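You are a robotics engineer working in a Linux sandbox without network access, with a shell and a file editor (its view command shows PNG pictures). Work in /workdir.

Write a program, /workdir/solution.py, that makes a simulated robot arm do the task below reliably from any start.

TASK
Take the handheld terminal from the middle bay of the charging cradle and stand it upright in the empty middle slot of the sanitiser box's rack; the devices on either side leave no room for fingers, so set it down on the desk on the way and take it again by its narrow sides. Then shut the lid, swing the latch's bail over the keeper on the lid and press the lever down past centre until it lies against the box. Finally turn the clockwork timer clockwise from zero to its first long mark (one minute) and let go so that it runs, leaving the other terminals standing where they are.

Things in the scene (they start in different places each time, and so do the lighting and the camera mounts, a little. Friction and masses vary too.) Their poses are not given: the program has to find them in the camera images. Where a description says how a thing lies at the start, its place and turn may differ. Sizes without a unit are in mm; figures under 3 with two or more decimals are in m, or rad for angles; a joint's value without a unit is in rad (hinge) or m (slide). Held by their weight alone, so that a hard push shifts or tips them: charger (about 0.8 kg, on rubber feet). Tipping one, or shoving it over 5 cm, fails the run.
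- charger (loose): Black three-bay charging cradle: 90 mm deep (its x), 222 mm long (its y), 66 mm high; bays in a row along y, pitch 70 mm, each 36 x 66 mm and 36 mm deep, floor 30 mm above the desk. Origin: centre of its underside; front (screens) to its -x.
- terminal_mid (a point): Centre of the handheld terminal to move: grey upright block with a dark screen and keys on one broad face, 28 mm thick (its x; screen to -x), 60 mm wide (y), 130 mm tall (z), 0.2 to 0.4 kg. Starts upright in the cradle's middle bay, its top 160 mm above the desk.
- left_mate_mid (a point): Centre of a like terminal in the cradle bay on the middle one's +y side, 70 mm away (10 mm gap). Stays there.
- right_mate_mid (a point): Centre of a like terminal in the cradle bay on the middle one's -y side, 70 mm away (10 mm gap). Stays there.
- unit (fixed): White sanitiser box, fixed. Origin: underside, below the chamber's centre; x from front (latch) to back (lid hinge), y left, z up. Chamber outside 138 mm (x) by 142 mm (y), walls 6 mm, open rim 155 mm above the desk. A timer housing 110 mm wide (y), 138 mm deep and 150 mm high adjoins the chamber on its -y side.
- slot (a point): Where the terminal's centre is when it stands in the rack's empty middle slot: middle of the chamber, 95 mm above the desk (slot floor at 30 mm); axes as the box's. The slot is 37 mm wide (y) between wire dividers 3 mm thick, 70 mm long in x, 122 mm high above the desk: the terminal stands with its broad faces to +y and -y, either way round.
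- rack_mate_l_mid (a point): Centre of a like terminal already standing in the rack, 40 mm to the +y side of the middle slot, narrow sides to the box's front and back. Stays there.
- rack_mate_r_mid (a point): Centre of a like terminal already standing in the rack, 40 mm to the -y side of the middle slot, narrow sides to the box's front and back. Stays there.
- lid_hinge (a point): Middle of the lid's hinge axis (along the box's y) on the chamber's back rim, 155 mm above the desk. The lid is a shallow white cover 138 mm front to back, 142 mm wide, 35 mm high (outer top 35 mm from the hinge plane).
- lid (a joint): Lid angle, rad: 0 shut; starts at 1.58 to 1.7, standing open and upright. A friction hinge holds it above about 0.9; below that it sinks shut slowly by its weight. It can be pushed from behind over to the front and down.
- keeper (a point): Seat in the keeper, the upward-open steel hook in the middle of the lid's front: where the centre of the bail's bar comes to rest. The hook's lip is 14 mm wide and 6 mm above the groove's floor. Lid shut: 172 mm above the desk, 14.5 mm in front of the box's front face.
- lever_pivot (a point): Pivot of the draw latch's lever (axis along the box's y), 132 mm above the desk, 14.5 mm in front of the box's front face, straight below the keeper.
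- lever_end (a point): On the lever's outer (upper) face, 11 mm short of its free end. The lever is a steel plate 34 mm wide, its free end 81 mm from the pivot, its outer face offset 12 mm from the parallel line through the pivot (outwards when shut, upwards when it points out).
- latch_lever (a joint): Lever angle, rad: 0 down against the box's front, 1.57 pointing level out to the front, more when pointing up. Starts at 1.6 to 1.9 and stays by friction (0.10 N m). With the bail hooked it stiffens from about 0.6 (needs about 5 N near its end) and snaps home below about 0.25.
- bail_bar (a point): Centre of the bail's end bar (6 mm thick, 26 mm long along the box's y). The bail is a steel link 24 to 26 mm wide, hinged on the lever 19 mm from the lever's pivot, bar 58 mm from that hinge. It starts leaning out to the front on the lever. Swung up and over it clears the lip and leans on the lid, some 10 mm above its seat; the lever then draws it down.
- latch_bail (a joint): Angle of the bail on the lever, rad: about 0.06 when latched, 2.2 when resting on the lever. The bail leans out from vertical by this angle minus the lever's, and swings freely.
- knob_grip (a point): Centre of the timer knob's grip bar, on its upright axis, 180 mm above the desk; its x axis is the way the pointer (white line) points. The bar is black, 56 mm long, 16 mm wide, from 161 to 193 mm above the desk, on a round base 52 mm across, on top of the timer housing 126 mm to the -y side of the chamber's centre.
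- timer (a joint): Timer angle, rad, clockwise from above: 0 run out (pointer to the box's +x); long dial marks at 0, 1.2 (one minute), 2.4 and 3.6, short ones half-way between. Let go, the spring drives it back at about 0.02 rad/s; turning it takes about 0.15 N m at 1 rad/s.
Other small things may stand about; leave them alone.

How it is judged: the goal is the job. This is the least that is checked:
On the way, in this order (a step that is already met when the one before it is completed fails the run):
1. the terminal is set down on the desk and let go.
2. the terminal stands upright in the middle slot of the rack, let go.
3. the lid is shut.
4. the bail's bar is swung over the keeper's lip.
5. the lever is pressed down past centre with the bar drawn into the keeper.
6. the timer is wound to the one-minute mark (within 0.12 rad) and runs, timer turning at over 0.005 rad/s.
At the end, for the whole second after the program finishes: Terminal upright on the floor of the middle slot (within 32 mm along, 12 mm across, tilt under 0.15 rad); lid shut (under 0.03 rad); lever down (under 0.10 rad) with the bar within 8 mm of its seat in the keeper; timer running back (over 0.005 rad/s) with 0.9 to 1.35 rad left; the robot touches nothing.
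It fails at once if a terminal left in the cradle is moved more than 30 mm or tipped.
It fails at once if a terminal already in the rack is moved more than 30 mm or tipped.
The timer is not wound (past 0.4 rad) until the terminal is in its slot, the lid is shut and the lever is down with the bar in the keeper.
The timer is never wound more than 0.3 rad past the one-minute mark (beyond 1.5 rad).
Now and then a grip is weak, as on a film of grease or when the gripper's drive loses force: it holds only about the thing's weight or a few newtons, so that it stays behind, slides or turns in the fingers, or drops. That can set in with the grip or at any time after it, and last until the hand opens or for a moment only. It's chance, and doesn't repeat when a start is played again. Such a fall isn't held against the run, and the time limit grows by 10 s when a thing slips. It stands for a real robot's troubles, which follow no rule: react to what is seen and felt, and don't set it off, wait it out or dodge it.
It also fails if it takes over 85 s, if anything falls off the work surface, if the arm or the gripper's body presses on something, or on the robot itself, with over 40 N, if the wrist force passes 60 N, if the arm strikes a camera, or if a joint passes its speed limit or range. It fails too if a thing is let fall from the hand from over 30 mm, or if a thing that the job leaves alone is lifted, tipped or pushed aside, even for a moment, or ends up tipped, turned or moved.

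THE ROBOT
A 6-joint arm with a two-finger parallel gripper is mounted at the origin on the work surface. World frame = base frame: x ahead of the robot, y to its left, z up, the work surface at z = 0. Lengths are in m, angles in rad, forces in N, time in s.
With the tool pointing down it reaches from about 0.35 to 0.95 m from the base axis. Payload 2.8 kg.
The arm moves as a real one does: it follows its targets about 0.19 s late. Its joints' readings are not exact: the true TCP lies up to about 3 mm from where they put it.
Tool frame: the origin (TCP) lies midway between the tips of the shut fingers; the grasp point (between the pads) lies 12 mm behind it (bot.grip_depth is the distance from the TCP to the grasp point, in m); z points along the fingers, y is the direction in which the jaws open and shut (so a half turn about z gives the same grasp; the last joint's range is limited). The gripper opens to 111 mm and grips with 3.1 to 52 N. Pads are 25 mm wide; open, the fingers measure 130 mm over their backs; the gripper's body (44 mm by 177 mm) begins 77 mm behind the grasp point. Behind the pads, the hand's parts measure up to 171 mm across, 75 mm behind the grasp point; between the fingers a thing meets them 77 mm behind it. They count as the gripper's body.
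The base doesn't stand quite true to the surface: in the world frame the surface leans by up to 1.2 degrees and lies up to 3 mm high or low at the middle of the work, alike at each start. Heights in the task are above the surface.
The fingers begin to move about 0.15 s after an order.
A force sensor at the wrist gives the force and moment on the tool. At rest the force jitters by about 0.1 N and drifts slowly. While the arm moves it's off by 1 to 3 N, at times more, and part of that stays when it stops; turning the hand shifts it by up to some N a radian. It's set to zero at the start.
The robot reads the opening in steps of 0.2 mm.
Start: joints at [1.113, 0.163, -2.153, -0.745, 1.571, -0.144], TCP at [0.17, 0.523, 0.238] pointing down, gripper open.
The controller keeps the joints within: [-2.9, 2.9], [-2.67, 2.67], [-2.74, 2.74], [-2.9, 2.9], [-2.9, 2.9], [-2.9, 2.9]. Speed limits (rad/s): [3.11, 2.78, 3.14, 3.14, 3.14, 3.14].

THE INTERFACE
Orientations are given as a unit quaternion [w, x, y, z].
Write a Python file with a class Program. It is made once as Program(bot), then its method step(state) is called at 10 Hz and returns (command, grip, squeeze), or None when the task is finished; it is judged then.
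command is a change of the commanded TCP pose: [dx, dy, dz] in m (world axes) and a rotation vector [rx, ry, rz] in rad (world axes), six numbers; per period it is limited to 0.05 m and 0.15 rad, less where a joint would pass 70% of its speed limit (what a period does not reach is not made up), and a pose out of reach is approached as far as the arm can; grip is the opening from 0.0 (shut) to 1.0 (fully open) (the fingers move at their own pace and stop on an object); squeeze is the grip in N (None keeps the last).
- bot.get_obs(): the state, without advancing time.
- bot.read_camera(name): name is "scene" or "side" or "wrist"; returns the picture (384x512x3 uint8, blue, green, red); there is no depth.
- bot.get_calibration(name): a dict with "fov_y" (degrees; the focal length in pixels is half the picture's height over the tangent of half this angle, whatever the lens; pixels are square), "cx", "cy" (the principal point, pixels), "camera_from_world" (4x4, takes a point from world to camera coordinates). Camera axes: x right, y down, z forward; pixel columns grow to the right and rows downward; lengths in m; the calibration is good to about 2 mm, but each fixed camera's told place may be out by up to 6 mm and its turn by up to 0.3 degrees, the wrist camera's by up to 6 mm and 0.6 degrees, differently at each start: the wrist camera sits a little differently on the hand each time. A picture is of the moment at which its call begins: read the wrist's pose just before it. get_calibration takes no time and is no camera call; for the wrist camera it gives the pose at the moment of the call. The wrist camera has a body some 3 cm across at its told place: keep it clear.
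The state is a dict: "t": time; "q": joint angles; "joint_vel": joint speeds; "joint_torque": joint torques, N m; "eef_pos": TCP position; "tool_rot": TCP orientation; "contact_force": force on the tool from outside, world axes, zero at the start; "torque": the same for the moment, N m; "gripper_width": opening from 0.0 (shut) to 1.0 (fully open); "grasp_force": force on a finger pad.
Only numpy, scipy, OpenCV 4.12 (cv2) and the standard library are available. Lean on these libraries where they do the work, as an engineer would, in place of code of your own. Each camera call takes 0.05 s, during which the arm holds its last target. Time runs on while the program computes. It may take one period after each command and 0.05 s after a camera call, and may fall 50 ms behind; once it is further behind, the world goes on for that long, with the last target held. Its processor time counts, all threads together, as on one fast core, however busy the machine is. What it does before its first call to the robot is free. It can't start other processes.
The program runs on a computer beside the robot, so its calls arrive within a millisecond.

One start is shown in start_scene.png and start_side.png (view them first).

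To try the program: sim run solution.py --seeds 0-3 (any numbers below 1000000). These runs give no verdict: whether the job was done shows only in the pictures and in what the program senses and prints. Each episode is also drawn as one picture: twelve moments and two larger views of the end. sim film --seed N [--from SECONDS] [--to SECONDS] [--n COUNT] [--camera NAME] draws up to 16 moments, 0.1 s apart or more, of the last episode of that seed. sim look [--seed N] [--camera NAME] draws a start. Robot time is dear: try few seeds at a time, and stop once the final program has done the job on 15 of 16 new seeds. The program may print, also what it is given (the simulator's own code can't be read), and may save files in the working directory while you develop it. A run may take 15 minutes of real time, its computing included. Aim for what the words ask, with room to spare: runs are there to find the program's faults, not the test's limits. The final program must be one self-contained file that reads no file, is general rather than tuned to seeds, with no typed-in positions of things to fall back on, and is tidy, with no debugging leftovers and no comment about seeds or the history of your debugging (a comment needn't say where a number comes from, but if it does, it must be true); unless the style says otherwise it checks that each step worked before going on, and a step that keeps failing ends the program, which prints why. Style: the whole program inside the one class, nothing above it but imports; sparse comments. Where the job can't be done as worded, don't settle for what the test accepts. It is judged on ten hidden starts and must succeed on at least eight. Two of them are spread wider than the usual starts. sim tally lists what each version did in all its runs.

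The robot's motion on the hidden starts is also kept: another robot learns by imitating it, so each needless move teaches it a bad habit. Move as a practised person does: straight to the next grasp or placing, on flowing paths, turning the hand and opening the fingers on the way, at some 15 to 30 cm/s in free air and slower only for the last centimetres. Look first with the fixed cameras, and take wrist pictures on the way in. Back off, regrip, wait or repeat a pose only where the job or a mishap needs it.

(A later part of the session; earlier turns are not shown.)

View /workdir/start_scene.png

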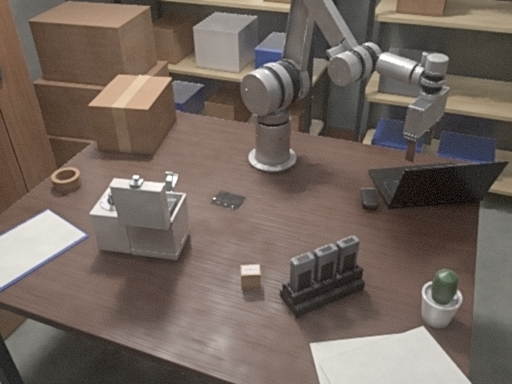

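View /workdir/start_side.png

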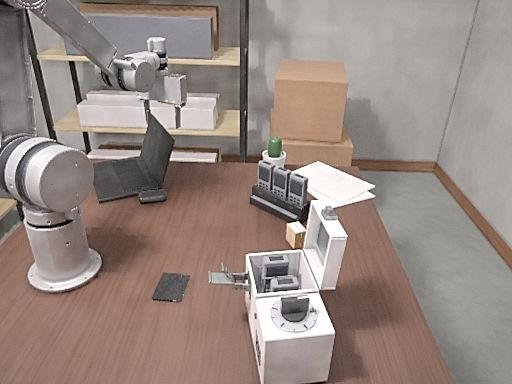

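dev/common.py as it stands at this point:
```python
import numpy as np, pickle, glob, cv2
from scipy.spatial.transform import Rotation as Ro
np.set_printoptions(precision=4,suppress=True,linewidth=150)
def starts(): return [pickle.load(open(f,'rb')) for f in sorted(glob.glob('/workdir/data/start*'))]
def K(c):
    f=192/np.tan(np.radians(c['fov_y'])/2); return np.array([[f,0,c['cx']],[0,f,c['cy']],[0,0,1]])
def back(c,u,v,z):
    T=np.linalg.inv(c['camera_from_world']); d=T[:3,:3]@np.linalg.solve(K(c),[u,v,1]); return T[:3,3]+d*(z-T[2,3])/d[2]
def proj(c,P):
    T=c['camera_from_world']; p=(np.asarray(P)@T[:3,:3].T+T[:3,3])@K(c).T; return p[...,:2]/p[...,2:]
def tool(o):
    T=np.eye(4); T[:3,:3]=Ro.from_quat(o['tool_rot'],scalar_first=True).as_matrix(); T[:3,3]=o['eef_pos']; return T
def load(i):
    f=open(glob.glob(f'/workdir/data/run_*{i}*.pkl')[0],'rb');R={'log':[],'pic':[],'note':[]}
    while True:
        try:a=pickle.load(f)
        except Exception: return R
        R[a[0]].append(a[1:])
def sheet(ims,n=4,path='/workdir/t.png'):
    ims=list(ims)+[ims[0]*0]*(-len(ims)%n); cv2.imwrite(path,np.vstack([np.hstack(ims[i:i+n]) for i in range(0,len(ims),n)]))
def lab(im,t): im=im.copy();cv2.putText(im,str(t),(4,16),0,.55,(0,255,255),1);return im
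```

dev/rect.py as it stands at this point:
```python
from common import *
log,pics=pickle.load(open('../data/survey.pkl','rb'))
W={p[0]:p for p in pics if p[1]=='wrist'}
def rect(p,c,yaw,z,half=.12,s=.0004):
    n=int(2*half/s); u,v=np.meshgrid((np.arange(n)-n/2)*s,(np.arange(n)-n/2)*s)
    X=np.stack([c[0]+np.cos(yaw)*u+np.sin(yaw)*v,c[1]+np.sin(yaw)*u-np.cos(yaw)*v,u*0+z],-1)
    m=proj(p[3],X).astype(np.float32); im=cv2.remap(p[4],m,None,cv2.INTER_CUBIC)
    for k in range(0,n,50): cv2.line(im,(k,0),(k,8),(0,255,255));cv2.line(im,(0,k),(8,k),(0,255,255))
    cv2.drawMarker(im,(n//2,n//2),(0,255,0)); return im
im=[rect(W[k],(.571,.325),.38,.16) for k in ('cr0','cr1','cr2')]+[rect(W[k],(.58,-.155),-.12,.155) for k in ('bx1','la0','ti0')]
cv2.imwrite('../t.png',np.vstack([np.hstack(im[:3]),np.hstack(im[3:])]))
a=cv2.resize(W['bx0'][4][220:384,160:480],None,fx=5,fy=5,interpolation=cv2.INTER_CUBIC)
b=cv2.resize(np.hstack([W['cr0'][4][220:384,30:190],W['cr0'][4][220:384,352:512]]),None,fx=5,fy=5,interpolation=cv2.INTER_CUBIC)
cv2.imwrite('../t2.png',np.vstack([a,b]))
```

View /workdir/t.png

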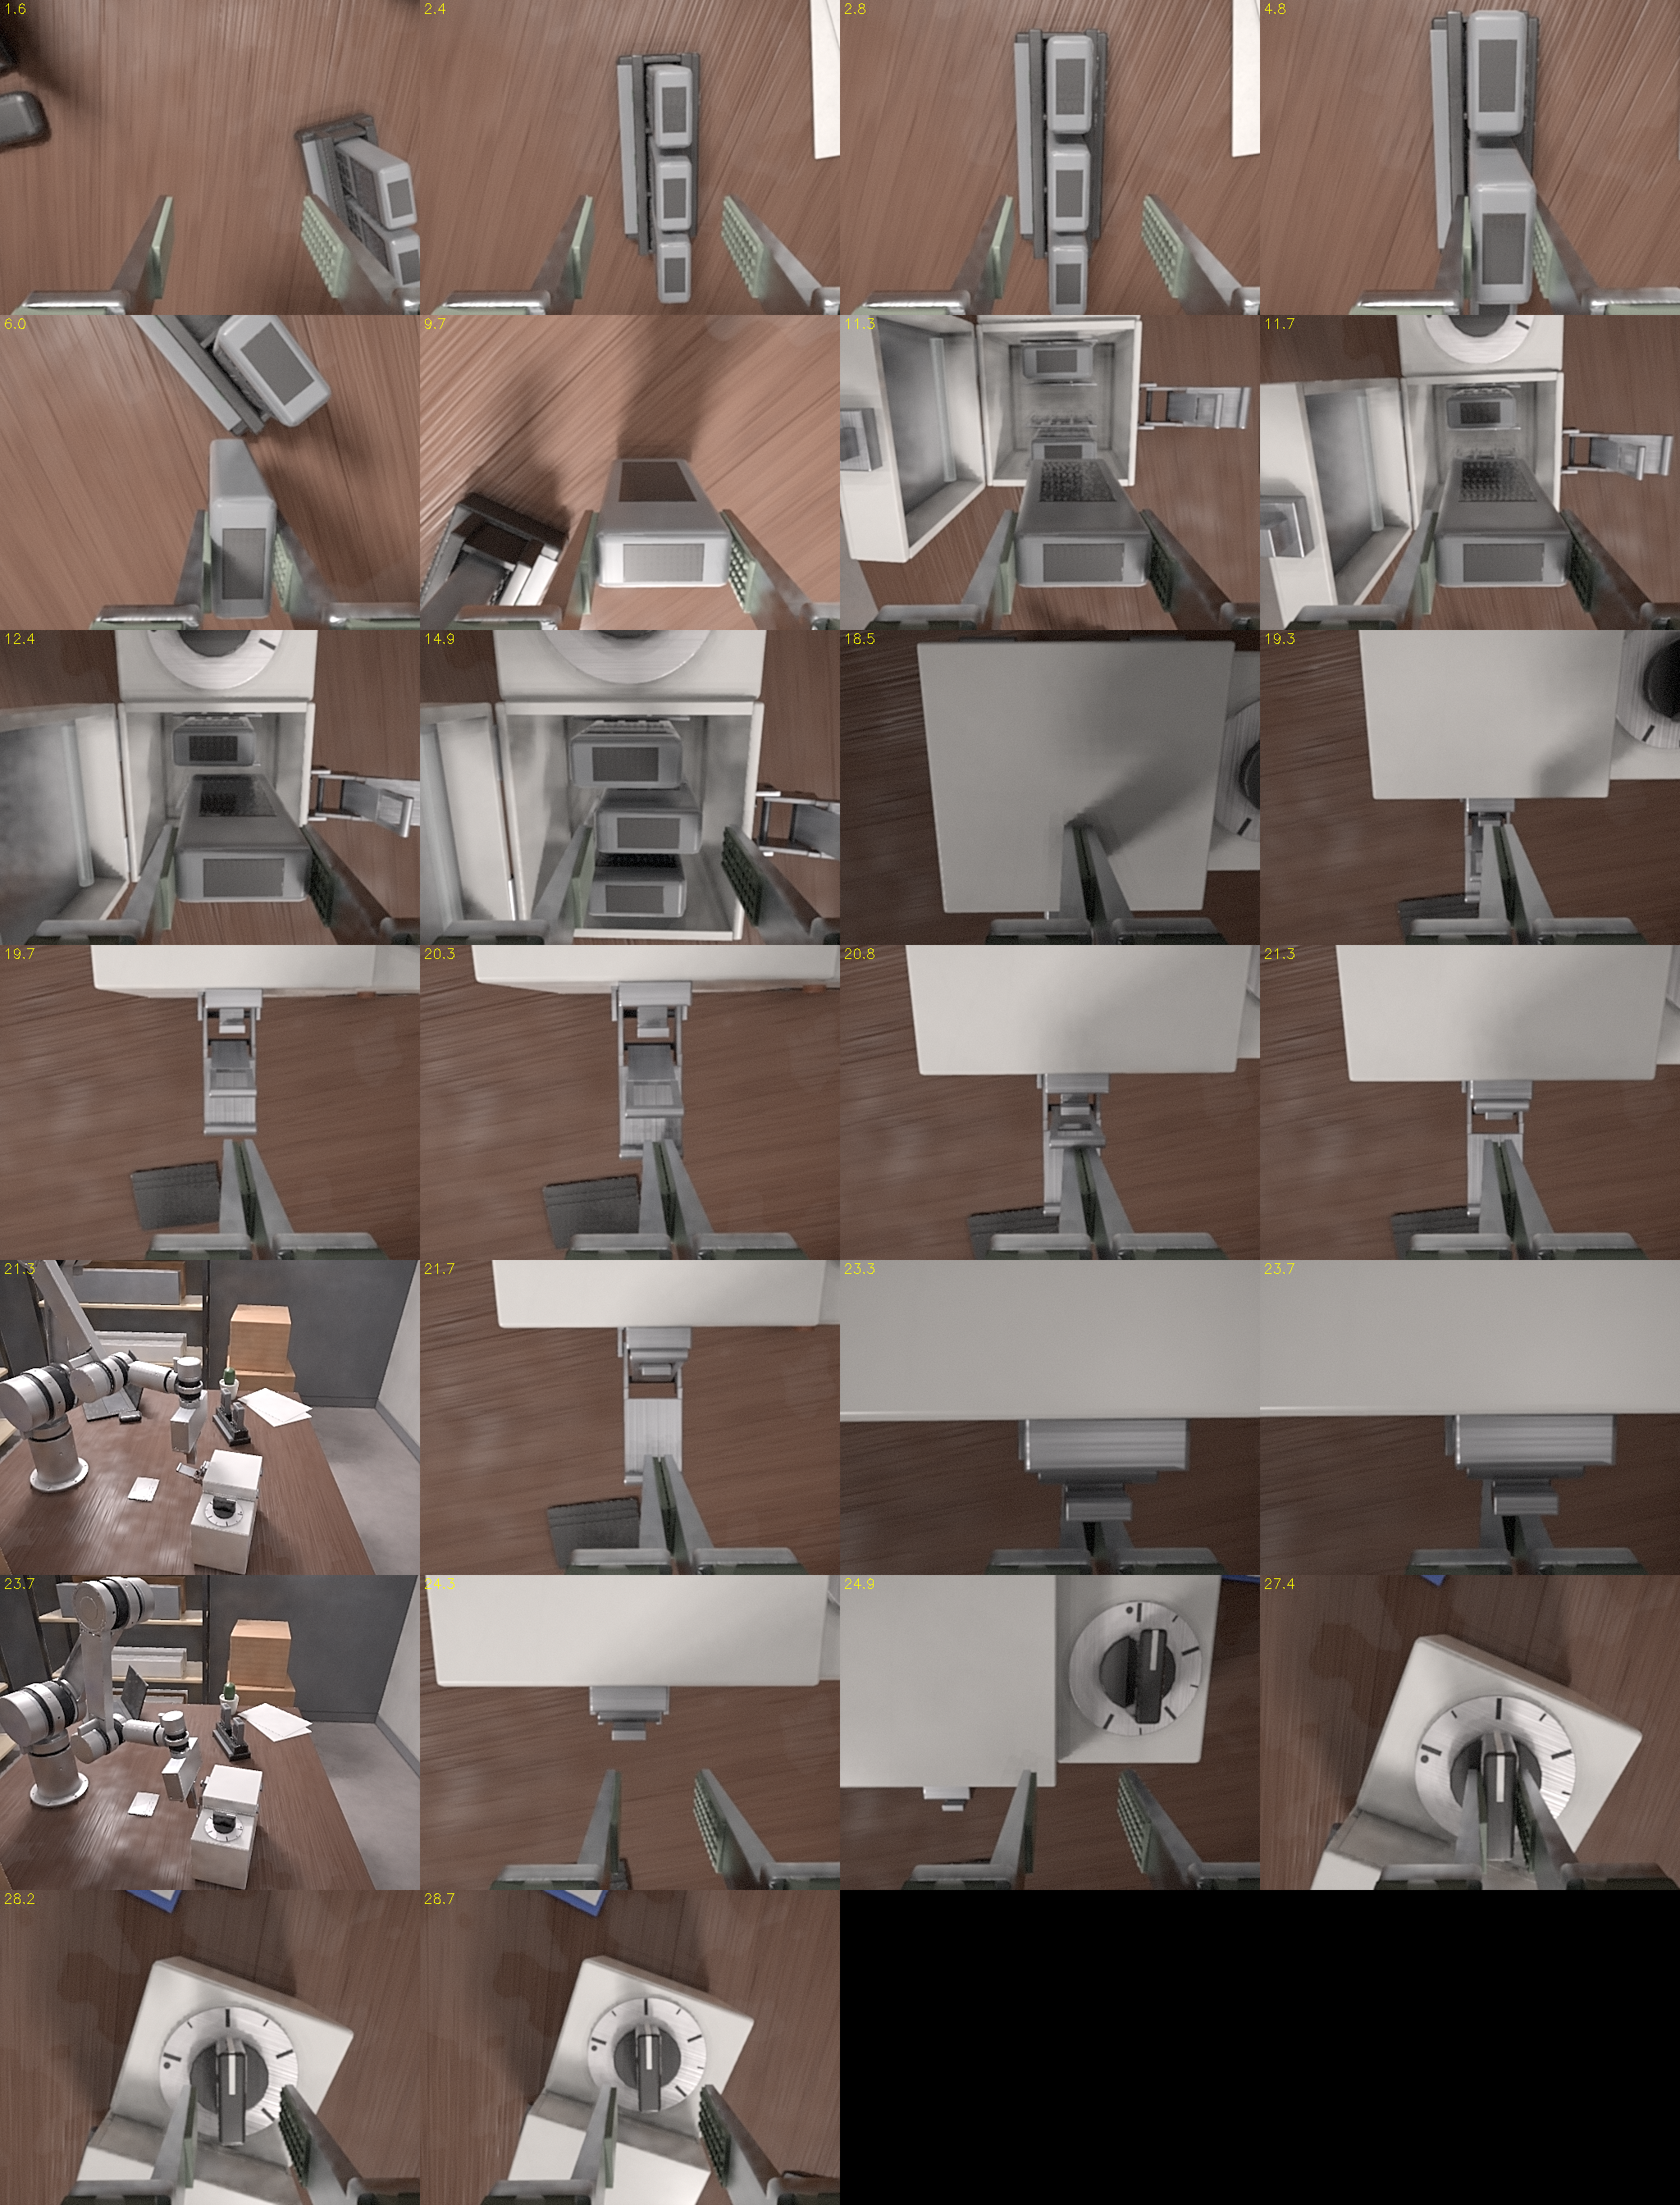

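```bash
cd /workdir/dev; cat > ident.py <<'E'
from common import *
from scipy.optimize import least_squares
X=np.array([[0,0,.2974],[0,0,0],[0,0,.4161],[0,.0792,.3506],[.2192,0,0],[0,0,-.2319]])
def fk(q):
    T=np.eye(4)
    for i,(ax,sg,of) in enumerate(zip('zyyyxz',(1,1,-1,1,1,-1),(0,0,0,-np.pi/2,-np.pi/2,0))):
        A=np.eye(4);A[:3,3]=X[i];A[:3,:3]=Ro.from_euler(ax,sg*q[i]+of).as_matrix();T=T@A
    return T@np.diag([1,-1,-1,1])
def ik(T,q): return least_squares(lambda q:(fk(q)-T)[:3].ravel(),q,method='lm').x
if __name__=='__main__':
  R=load('17736');L=R['log']
  D=tool(L[0][0])@np.linalg.inv(L[0][1]);print(np.abs(fk(L[0][0]['q'])-tool(L[0][0])).max())
  t=np.array([l[0]['t'] for l in L]);Q=np.array([l[0]['q'] for l in L]);C=np.array([ik(D@l[3],l[0]['q']) for l in L]);V=np.array([l[0]['joint_vel'] for l in L])
  np.savez('id.npz',t=t,Q=Q,C=C,V=V)
  im=np.full((1600,1900,3),255,np.uint8)
  for j in range(4):
    e=Q[:,j]-np.interp(t-.19,t+.05,C[:,j]); vc=np.gradient(np.interp(t-.19,t+.05,C[:,j]),t)
    for y,c in ((e*12000,(0,0,255)),(np.tanh(vc/.1)*150,(255,0,0)),(0*t,(0,0,0)),(0*t+60,(200,200,200)),(0*t-60,(200,200,200))):
        cv2.polylines(im,[np.c_[t*65,200+400*j-y].astype(np.int32)],False,c,1)
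  cv2.imwrite('../t.png',im)
  for i in range(len(t)):
    if 11.7<t[i]<15 or 7.4<t[i]<9.2: print(round(t[i],2),(C[i,:3]*1e3).round(1),(Q[i,:3]*1e3).round(1),L[i][0]['joint_torque'][:3].round(1))
E
python3 ident.py
```

View /workdir/t.png

```text
9.615530348819346e-05
7.48 [   70.2   572.9 -2151.5] [   71.1   579.7 -2151.6] [-16.1 -61.7   1.6]
7.58 [   69.8   573.  -2151.5] [   71.2   577.4 -2151.6] [-16.7 -56.5   1.7]
7.68 [   69.5   573.  -2151.8] [   71.2   574.7 -2151.5] [-17.8 -51.8   1.5]
7.78 [   69.2   573.  -2152.4] [   71.2   573.6 -2151.5] [-18.7 -52.7   1.2]
7.88 [   69.    572.9 -2152.9] [   70.6   573.6 -2151.5] [-15.  -53.3   0.5]
7.98 [   69.1   572.9 -2153.3] [   69.8   573.6 -2151.6] [-14.6 -53.3  -0.5]
8.08 [   69.3   572.8 -2153.8] [   69.5   573.6 -2151.5] [-14.7 -53.5  -1.6]
8.18 [   69.4   572.8 -2154.3] [   69.5   573.6 -2151.7] [-14.5 -53.7  -0.6]
8.28 [   69.6   573.1 -2154. ] [   69.5   573.6 -2153.1] [-13.9 -53.8   0.6]
8.38 [   69.8   573.4 -2153.5] [   69.5   573.6 -2153.5] [-13.1 -53.6   0.4]
8.48 [   70.    573.7 -2153. ] [   69.5   573.6 -2153.5] [-12.3 -52.7   0.6]
8.58 [   70.2   574.  -2152.5] [   69.4   573.6 -2153.6] [-11.5 -51.4   1.6]
8.68 [   70.4   574.3 -2151.9] [   69.4   573.7 -2153.6] [-10.8 -50.    2.8]
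8.78 [   70.6   574.6 -2151.4] [   69.4   573.6 -2153.6] [-10.  -48.6   4.1]
8.88 [   70.8   574.8 -2150.9] [   69.5   573.6 -2153.5] [ -9.3 -47.4   5.5]
8.98 [   71.    575.  -2150.3] [   69.5   573.6 -2153.6] [ -8.6 -46.2   6.8]
9.08 [   71.2   575.2 -2149.8] [   69.4   573.6 -2153.6] [ -7.  -45.    8.8]
9.18 [   71.4   575.3 -2149.3] [   69.4   573.6 -2153.5] [ -3.4 -43.3  12.6]
11.83 [ -424.4   211.7 -2072.2] [ -416.7   182.6 -2039.5] [-13.5  -6.3   7.8]
11.93 [ -424.7   224.7 -2081.9] [ -419.4   191.7 -2050.3] [-14.9   1.    6.7]
12.03 [ -424.7   238.4 -2090.8] [ -421.2   201.9 -2061.8] [-14.7   3.1   6.9]
12.13 [ -424.5   252.7 -2099.1] [ -422.3   214.3 -2072.6] [-14.7   0.9   6.9]
12.23 [ -424.2   267.5 -2106.9] [ -422.8   227.8 -2082.5] [-14.8  -0.6   6.6]
12.33 [ -423.8   282.6 -2114.3] [ -422.9   241.7 -2091.5] [-14.9  -0.8   6.4]
12.43 [ -423.4   300.1 -2122.4] [ -422.9   256.  -2099.8] [-14.1  -0.7   6.1]
12.58 [ -423.    320.1 -2130.9] [ -423.    276.5 -2110.2] [-12.5  -6.4   6. ]
12.68 [ -422.6   342.6 -2140.2] [ -422.9   288.3 -2116.3] [-10.7   6.6   4.7]
12.78 [ -422.1   365.6 -2149. ] [ -423.    304.3 -2124. ] [-8.3  8.5  4.4]
12.88 [ -421.6   389.2 -2157. ] [ -423.    325.  -2132.7] [-5.3  3.5  4.5]
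12.98 [ -421.    413.6 -2164. ] [ -422.9   347.9 -2141.6] [-3.5 -1.   4.4]
13.08 [ -420.5   438.7 -2170.1] [ -422.9   371.3 -2150.1] [-1.9 -0.9  4. ]
13.18 [ -419.9   464.3 -2175.3] [ -423.    394.9 -2157.8] [-0.3 -0.4  3.7]
13.28 [ -419.3   484.1 -2178.8] [ -422.9   419.3 -2164.6] [ 1.4 -0.6  3.3]
13.38 [ -418.8   497.7 -2180.7] [ -423.    444.3 -2170.5] [ 4.5 -5.8  3.1]
13.48 [ -418.3   505.2 -2181.4] [ -422.9   467.4 -2175.2] [ 11.6 -13.9   3.1]
13.58 [ -417.8   512.6 -2182. ] [ -422.7   485.4 -2178.2] [ 15.8 -18.1   2.9]
13.68 [ -417.9   517.6 -2182.4] [ -421.    497.3 -2179.9] [ 15.3 -14.9   2.4]
13.78 [ -418.5   520.  -2182.9] [ -419.    504.9 -2180.8] [14.4 -9.9  2. ]
13.88 [ -419.8   508.4 -2181.6] [ -417.7   510.8 -2181.1] [14.2 -7.3  0.8]
13.98 [ -420.5   508.4 -2181.7] [ -417.4   513.6 -2181.1] [13.3 -9.1  0.4]
14.08 [ -420.9   508.3 -2181.8] [ -417.4   513.7 -2181.3] [ 10.3 -32.7   1.6]
14.18 [ -421.2   501.3 -2180.9] [ -417.4   513.8 -2181.2] [  7.3 -46.8   1.7]
14.28 [ -421.4   487.4 -2178.8] [ -417.4   513.6 -2181.3] [  4.1 -63.1   2.1]
14.38 [ -421.6   466.7 -2175.2] [ -417.4   509.4 -2181.4] [  0.8 -69.5   4.4]
14.48 [ -421.7   446.4 -2171.1] [ -417.4   498.3 -2181.3] [ -2.7 -69.8  10. ]
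14.58 [ -421.9   410.9 -2162.5] [ -417.4   480.9 -2181.4] [ -6.4 -64.2  20.2]
14.68 [ -422.1   361.9 -2147.3] [ -417.4   459.8 -2179.6] [-10.3 -68.6  26.1]
14.78 [ -422.3   301.9 -2122.5] [ -417.4   433.2 -2171.5] [-11.5 -81.7  25.2]
14.88 [ -421.4   254.2 -2081.9] [ -417.3   395.6 -2160.5] [-12.2 -87.   28. ]
```

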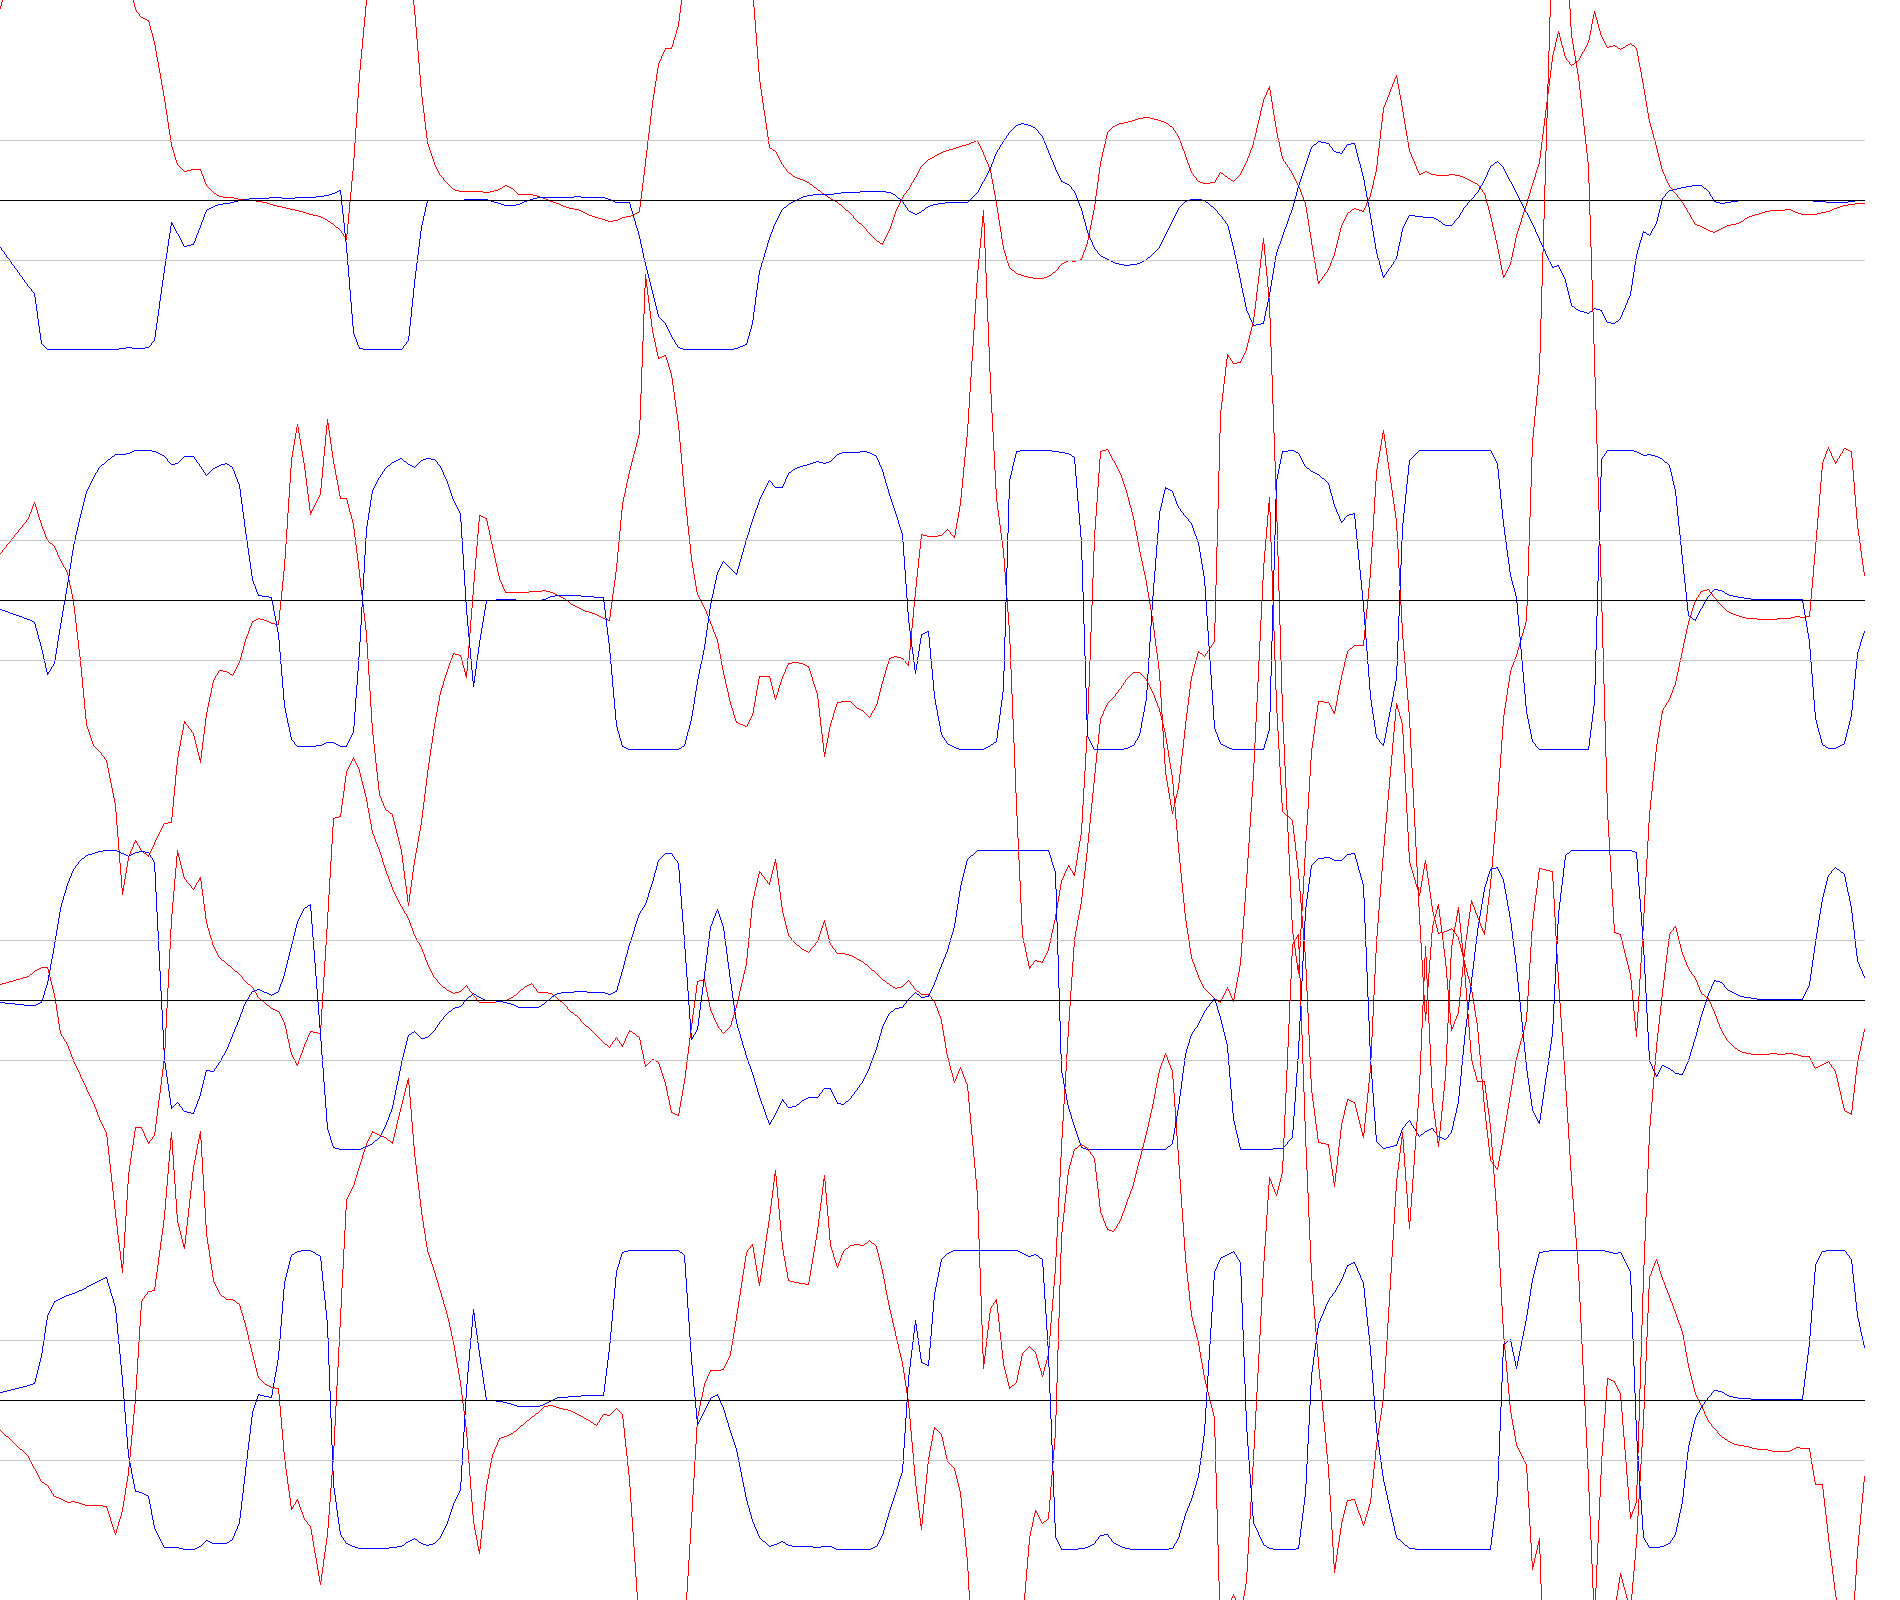

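```bash
cd /workdir/dev; cat > z.py <<'E'
from common import *
exec(open('cur.py').read())
R=load('17736');P={round(p[0],1):p for p in R['pic'] if p[1]=='wrist'}
def rect(p,T,h,s=.00025):
    v=p[2];n=int(2*h/s);a,b=np.meshgrid((np.arange(n)-n/2)*s,-(np.arange(n)-n/2)*s)
    A=np.linalg.inv(p[3]['camera'])@v['told']@T;X=np.stack([a,b,0*a],-1)@A[:3,:3].T+A[:3,3];m=(X[...,:2]/X[...,2:]*v['focal']+v['centre']).astype(np.float32)
    im=cv2.remap(v['picture'],m,None,cv2.INTER_CUBIC)
    for k in range(n//2%40,n,40): cv2.line(im,(k,0),(k,8),(0,255,255));cv2.line(im,(0,k),(8,k),(0,255,255))
    cv2.drawMarker(im,(n//2,n//2),(0,255,0),markerSize=8); return im
F=Program.frame
B=P[28.7][3]['box'];o=[]
for t in (19.7,20.3,21.3,21.7,24.3,23.7): o.append(rect(P[t],B@F((-.1,0,.18),(0,0,-np.pi/2)),.07))
for t in (9.7,11.7):
    T=np.eye(4);T[:3,:3]=np.array([[0,1,0],[0,0,-1],[1,0,0]]).T;T[:3,3]=(.014,0,.065-.0333);o.append(rect(P[t],P[t][2]['hand']@T,.07))
T=np.eye(4);T[:3,:3]=np.array([[0,1,0],[0,0,-1],[1,0,0]]).T;T[:3,3]=(.030,0,.065-.032);o.append(rect(P[6.0],P[6.0][2]['hand']@T,.07))
for t in (24.9,27.4,28.7): o.append(rect(P[t],B@F((0,-.126,.193),(0,0,-np.pi/2)),.07))
sheet(o,3)
E
python3 z.py
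```

View /workdir/t.png

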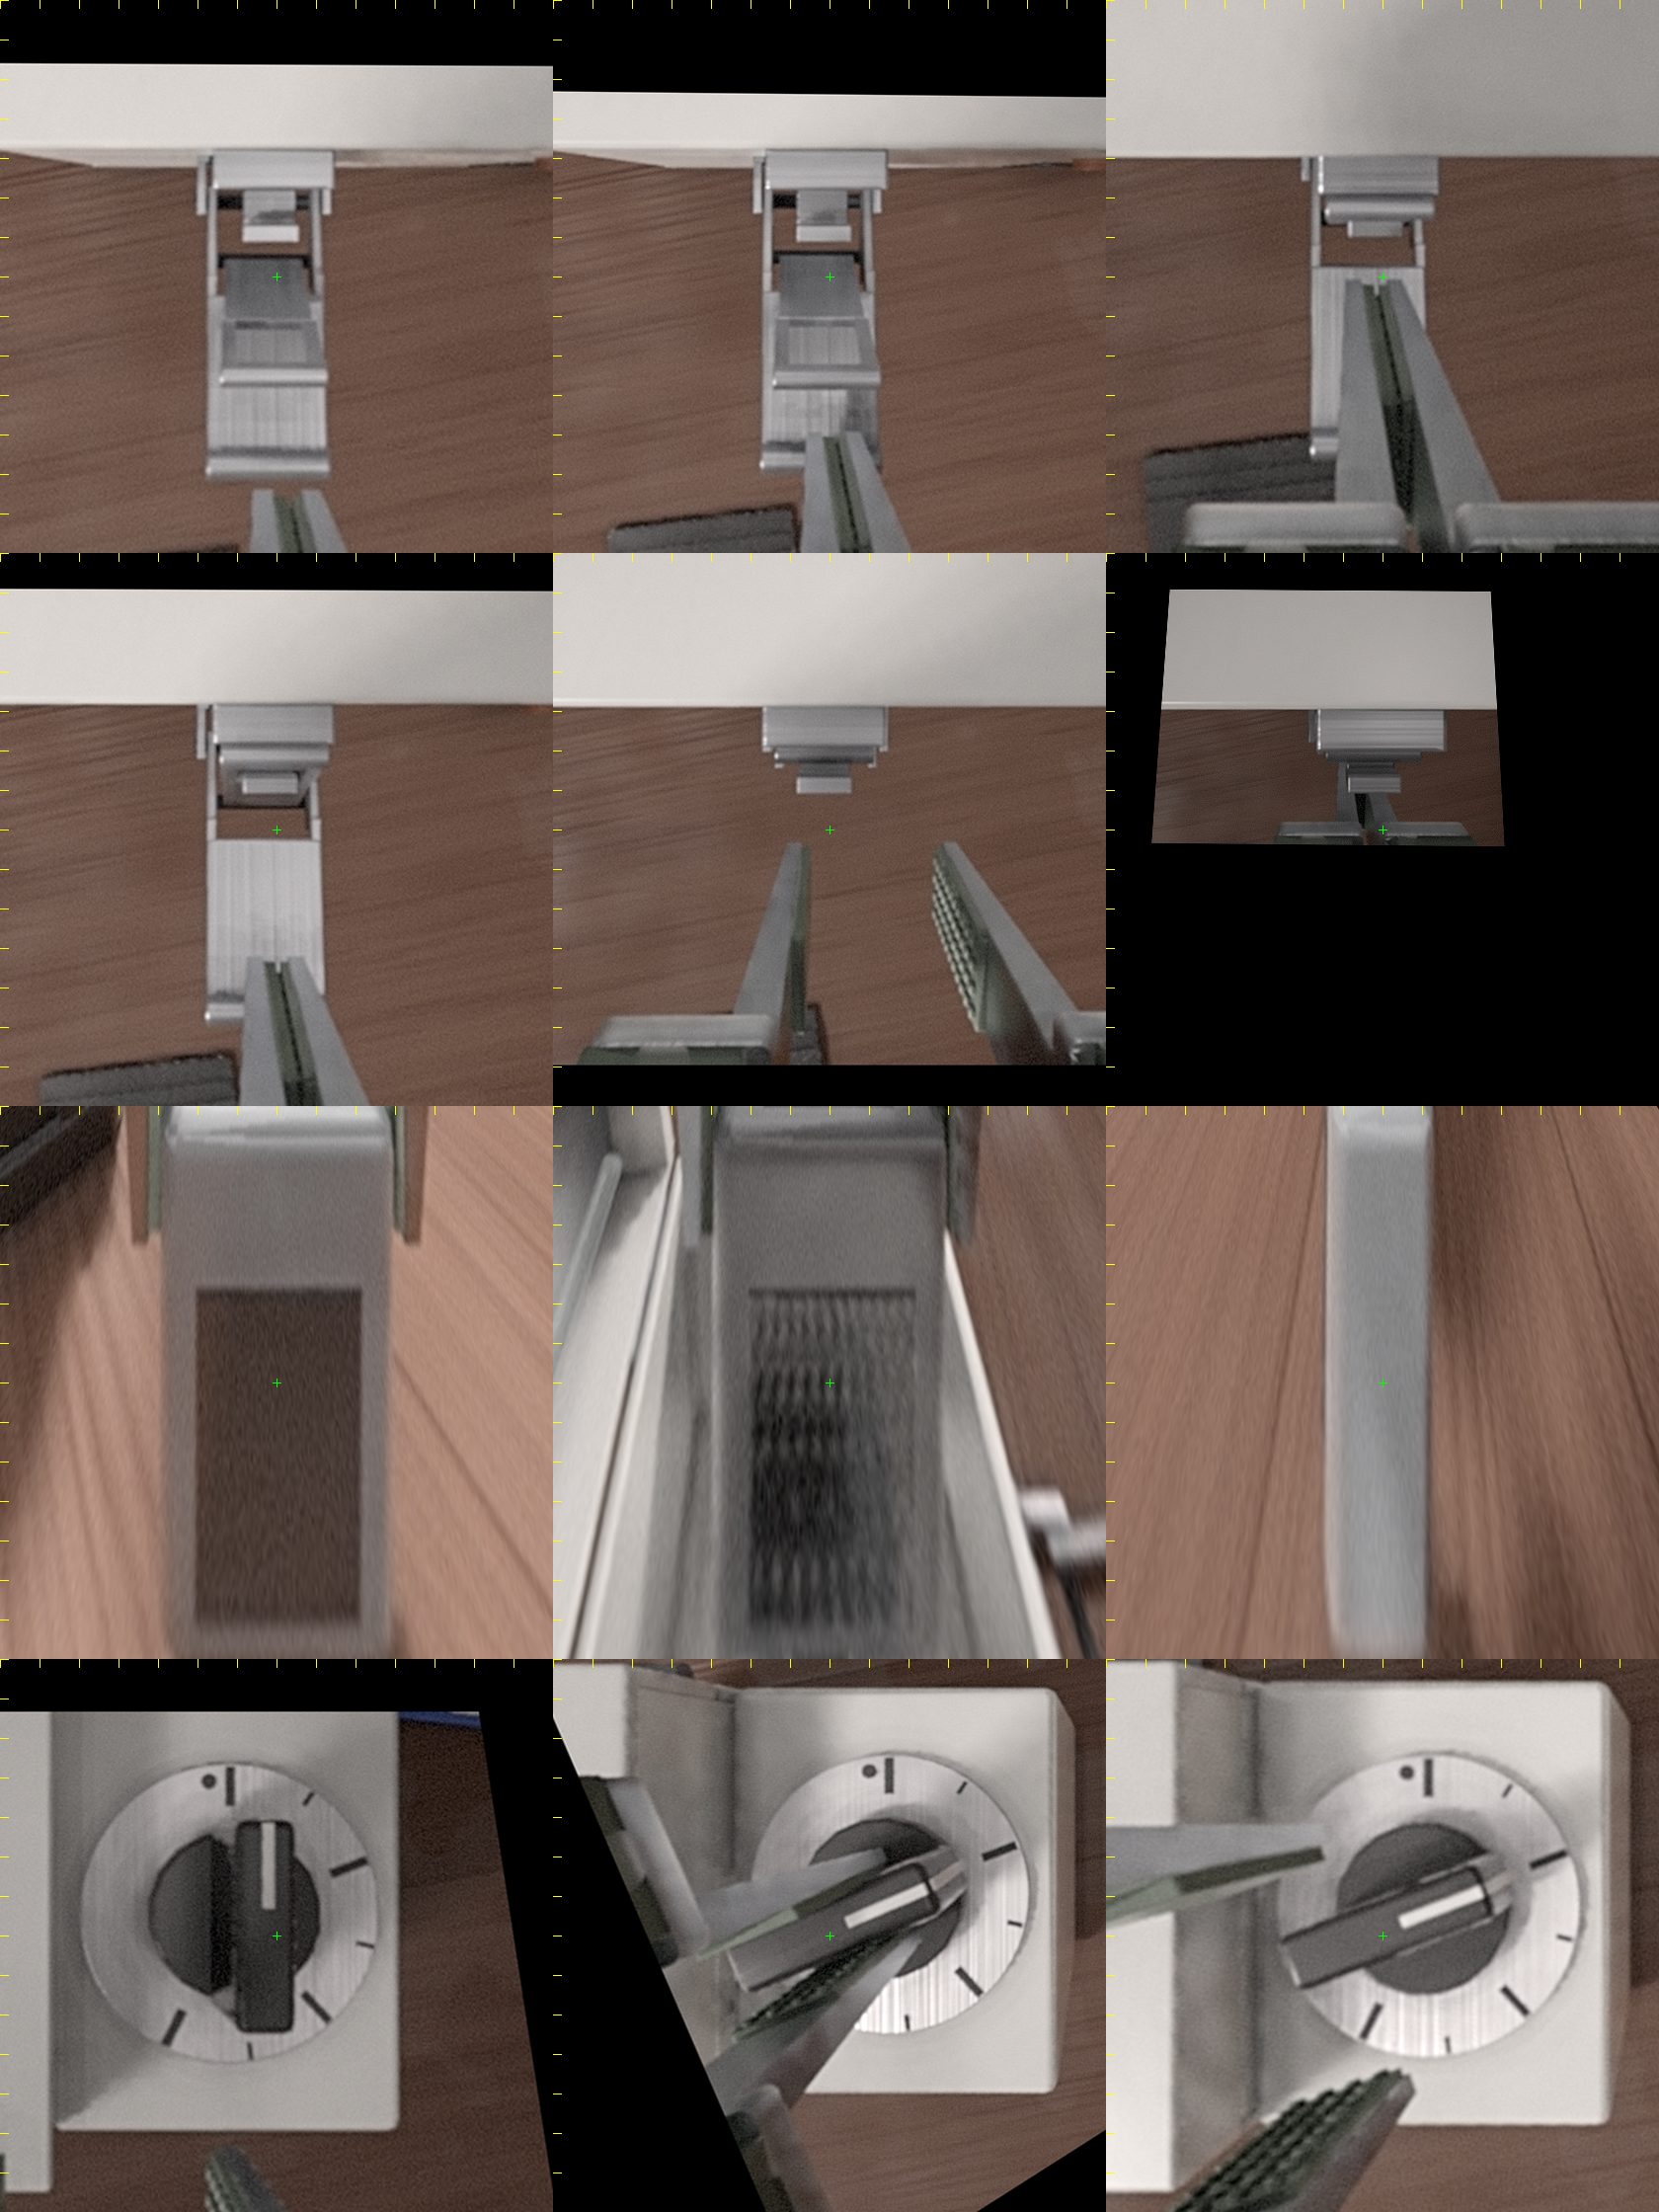

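```bash
cd /workdir/dev; cat > ba3.py <<'E'
from common import *
from scipy.optimize import least_squares
exec(open('cur.py').read())
p=Program.__new__(Program);F=p.frame;p.desk=F((0,0,p.DESK_HEIGHT),p.DESK_LEAN);p.build_models()
from types import SimpleNamespace as NS
def mk(d):
    v=NS(**d);b,g,r=cv2.split(cv2.GaussianBlur(v.picture.astype(np.float32),(0,0),.7));v.maps=[60*np.log(.4*b+.6*g+15),150*(g-r)/(r+20),g-r];return v
R=load('17736');W={round(q[0],1):mk(q[2]) for q in R['pic'] if q[1]=='wrist'}
for q in pickle.load(open('../data/survey.pkl','rb'))[1]:
    if q[1]=='wrist': W[q[0]]=mk(dict(picture=q[4],on_wrist=True,hand=np.linalg.inv(p.desk)@tool(q[2]),width=q[2]['gripper_width']*.111,told=q[3]['camera_from_world']@p.desk,focal=K(q[3])[0,0],centre=K(q[3])[:2,2]))
def mv(E,T): return np.c_[p.carry(T,E[:,:3]),E[:,3:6]@T[:3,:3].T,E[:,6:9]@T[:3,:3].T,E[:,9]]
P0=dict(cam=np.r_[-.003,-.004,0,-.002,.008,.002],box=np.r_[.5864,-.1665,0,0,0,-.198],cr=np.r_[.589,.326,.03,0,0,.362],held=np.r_[0,0,.0967,0,np.pi,0],
 pad=np.r_[-.0105,-.002,0,.0007],rim=np.r_[.0627,.0647,.069,.071],lid=np.r_[.069,.071,.19],line=np.r_[.015,.011,.0018,.193],mark=np.r_[.0385,.0055,.0014,.152],house=np.r_[.069,.181,.149],panel=np.r_[.021,.094,.013,.0035],mates=np.r_[.04,-.04])
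SG=dict(cam=[.006]*3+[.01]*3,box=[1]*6,cr=[1]*6,held=[.002,.0005,.001,.005,.005,.005],pad=[.003]*4,rim=[.001]*4,lid=[.002,.002,.0002],line=[.003,.003,.001,.0005],mark=[.003]*4,house=[.002,.002,.0005],panel=[.01]*3+[.001],mates=[.002]*2)
def un(x):
    o={};i=0
    for k,v in P0.items(): o[k]=x[i:i+len(v)];i+=len(v)
    return o
r=p.rectangle
def model(o,k,v):
    B=F(o['box'][:3],o['box'][3:]);H=v.hand@F(o['held'][:3],o['held'][3:])@F(turn=(0,0,np.pi))
    if k=='cr': return F(o['cr'][:3],o['cr'][3:]),p.windows
    if k=='pad':
        a,z,l,rr=o['pad'];E=[]
        for y in (-v.width/2+l,v.width/2+rr): E+=[p.edge((.0125,y,z),(a,y,z),(0,0,-1),2,10),p.edge((a,y,z),(a,y,-.04),(1,0,0),2,10)]
        return v.hand,np.vstack(E)
    if k=='rimin': return B,r((0,0,.155),*o['rim'][:2],-1,0,10)
    if k=='rimout': return B,r((0,0,.155),*o['rim'][2:],1,0,10,(1,2))
    if k=='mates': return B,np.vstack([r((0,y,.16),.013,.009,-1,0,8,(1,3)) for y in o['mates']])
    if k=='lid': a,b,z=o['lid'];return B,r((0,0,z),a,b,1,0,10,(0,1,2))
    if k=='house': a,b,z=o['house'];return B,r((0,-.126,z),a,b-.126,1,0,10,(0,2,3))
    if k=='line': c,a,b,z=o['line'];return B,r((c,-.126,z),a,b,1,0,6)
    if k=='mark': c,a,b,z=o['mark'];return B,np.vstack([mv(r((c,0,z),a,b,-1,0,3),F((0,-.126,0),(0,0,-t))) for t in (0,1.2,2.4,3.6)])
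    if k=='win': return H,p.window
    if k=='panel':
        h,t,b,_=o['panel'];return H,np.vstack([p.edge((.014,-h,t),(.014,h,t),(0,0,1),0,10),p.edge((.014,-h,b),(.014,h,b),(0,0,-1),0,10),p.edge((.014,h,b),(.014,h,t),(0,1,0),0,10),p.edge((.014,-h,b),(.014,-h,t),(0,-1,0),0,10)])
    if k=='foot': z=o['panel'][3];return H,p.edge((.014,-.03,z),(.014,.03,z),(0,0,1),1,10)
V=dict(cr=['cr0','crmove','cr1','cr2',2.4,2.8],pad=['cr0','cr1','cr2','bx0','bx1',1.6,2.4,2.8],rimin=['bx0','bx1','la0','la1','ti0',11.3,11.7,12.4,14.9],rimout=['bx0','bx1','ti0',11.3,11.7,12.4,14.9],mates=['bx0','bx1','ti0',11.3,11.7,12.4,14.9],
 lid=[18.5,19.3,20.8,21.7,24.3,24.9],house=['ti0',11.7,12.4,24.9,27.4,28.2,28.7],line=['ti0',24.9],mark=['ti0',11.7,24.9,27.4,28.2,28.7],win=[9.7,11.3,11.7,12.4],panel=[9.7,11.3,11.7,12.4],foot=[9.7])
x=x0=np.concatenate(list(P0.values()));sg=np.concatenate([SG[k] for k in P0])
for span in (7,4,2,2):
    o=un(x);p.pose={'camera':F(o['cam'][:3],o['cam'][3:])};M=[]
    for k,vs in V.items():
        for n in vs:
            T,E=model(o,k,W[n]);f,nn,seen,good=p.find_edges(W[n],E,T,span);M.append((k,n,f,nn,good))
    def res(x,sep=False):
        o=un(x);C=np.linalg.inv(F(o['cam'][:3],o['cam'][3:]));out=[];c={}
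        for k,n,f,nn,good in M:
            if k not in c or k in('pad','win','panel','foot'): c[k]=model(o,k,W[n])
            T,E=c[k];out.append(((f-p.pixels(W[n],p.carry(C@W[n].told@T,E[:,:3])))*nn).sum(1)[good])
        return out if sep else np.concatenate(out+[(x-x0)/sg])
    x=least_squares(res,x,loss='cauchy',x_scale=np.minimum(sg,.01),max_nfev=15).x
for k,v in un(x).items(): print(k,(v*1e3).round(1))
for m,rr in zip(M,res(x,True)): print(m[0],m[1],len(rr),np.median(np.abs(rr)).round(2) if len(rr) else '',end=' | ')
for q in R['pic'][1:10]: print(q[0],q[3]['camera'][:3,3]*1e3,Ro.from_matrix(q[3]['camera'][:3,:3]).as_rotvec()*1e3)
E
python3 ba3.py
```

```text
cam [-2.9 -4.1  0.8 -2.7  7.1  3.3]
box [ 585.2 -166.2   -0.8   -0.1    9.1 -196.3]
cr [578.2 320.4  32.4 -20.6  96.6 361.3]
held [   1.5    0.2   97.     1.1 3136.2   -3.1]
pad [-10.3  -2.    0.4   0.3]
rim [62.9 64.6 69.1 71.3]
lid [ 69.   71.2 188.6]
line [ 15.7  11.    1.9 192.2]
mark [ 38.9   5.6   1.1 152.5]
house [ 69.1 180.6 146.1]
panel [19.7 95.  14.1  3.6]
mates [ 39.8 -40.2]
cr cr0 64 0.27 | cr crmove 64 0.27 | cr cr1 72 0.25 | cr cr2 72 0.47 | cr 2.4 72 0.49 | cr 2.8 72 0.25 | pad cr0 40 0.25 | pad cr1 40 0.24 | pad cr2 40 0.26 | pad bx0 40 0.26 | pad bx1 40 0.26 | pad 1.6 40 0.26 | pad 2.4 40 0.25 | pad 2.8 40 0.26 | rimin bx0 23 0.49 | rimin bx1 40 0.27 | rimin la0 17 0.77 | rimin la1 19 0.49 | rimin ti0 30 0.49 | rimin 11.3 37 0.52 | rimin 11.7 30 0.27 | rimin 12.4 28 0.28 | rimin 14.9 39 0.53 | rimout bx0 18 0.37 | rimout bx1 20 0.27 | rimout ti0 10 0.63 | rimout 11.3 15 0.27 | rimout 11.7 19 0.98 | rimout 12.4 10 0.5 | rimout 14.9 17 0.49 | mates bx0 16 0.62 | mates bx1 32 0.49 | mates ti0 24 0.25 | mates 11.3 29 0.51 | mates 11.7 20 0.5 | mates 12.4 32 0.75 | mates 14.9 32 0.24 | lid 18.5 27 0.27 | lid 19.3 17 0.25 | lid 20.8 14 0.25 | lid 21.7 11 0.48 | lid 24.3 12 0.5 | lid 24.9 7 0.48 | house ti0 28 0.25 | house 11.7 8 0.25 | house 12.4 8 0.02 | house 24.9 20 0.24 | house 27.4 30 0.24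 | house 28.2 28 0.21 | house 28.7 29 0.26 | line ti0 24 0.13 | line 24.9 24 0.17 | mark ti0 48 0.25 | mark 11.7 12 0.26 | mark 24.9 48 0.24 | mark 27.4 38 0.24 | mark 28.2 48 0.23 | mark 28.7 48 0.25 | win 9.7 40 0.24 | win 11.3 40 0.25 | win 11.7 40 0.24 | win 12.4 40 0.25 | panel 9.7 40 0.25 | panel 11.3 39 0.47 | panel 11.7 38 0.26 | panel 12.4 39 0.48 | foot 9.7 10 0.24 | 0.0 [0. 0. 0.] [0. 0. 0.]
1.6333 [0. 0. 0.] [0. 0. 0.]
2.3833 [-2.2158 -3.6155 -1.8311] [1.7502 2.6067 4.0189]
2.8333 [-2.1382 -2.947  -1.6248] [6.7241 2.3818 4.6422]
4.7833 [-2.0419 -3.0114 -1.6557] [6.312  1.9037 4.9478]
6.0333 [-2.0212 -3.1264 -1.5833] [5.5266 1.804  4.9591]
9.6833 [-2.0197 -3.1674 -1.5782] [5.18   1.7754 4.8762]
11.3333 [-1.9753 -3.1828 -1.5578] [5.3495 1.7967 5.8375]
11.6833 [-2.138  -3.6606 -1.0514] [3.0446 2.9388 6.2523]
```

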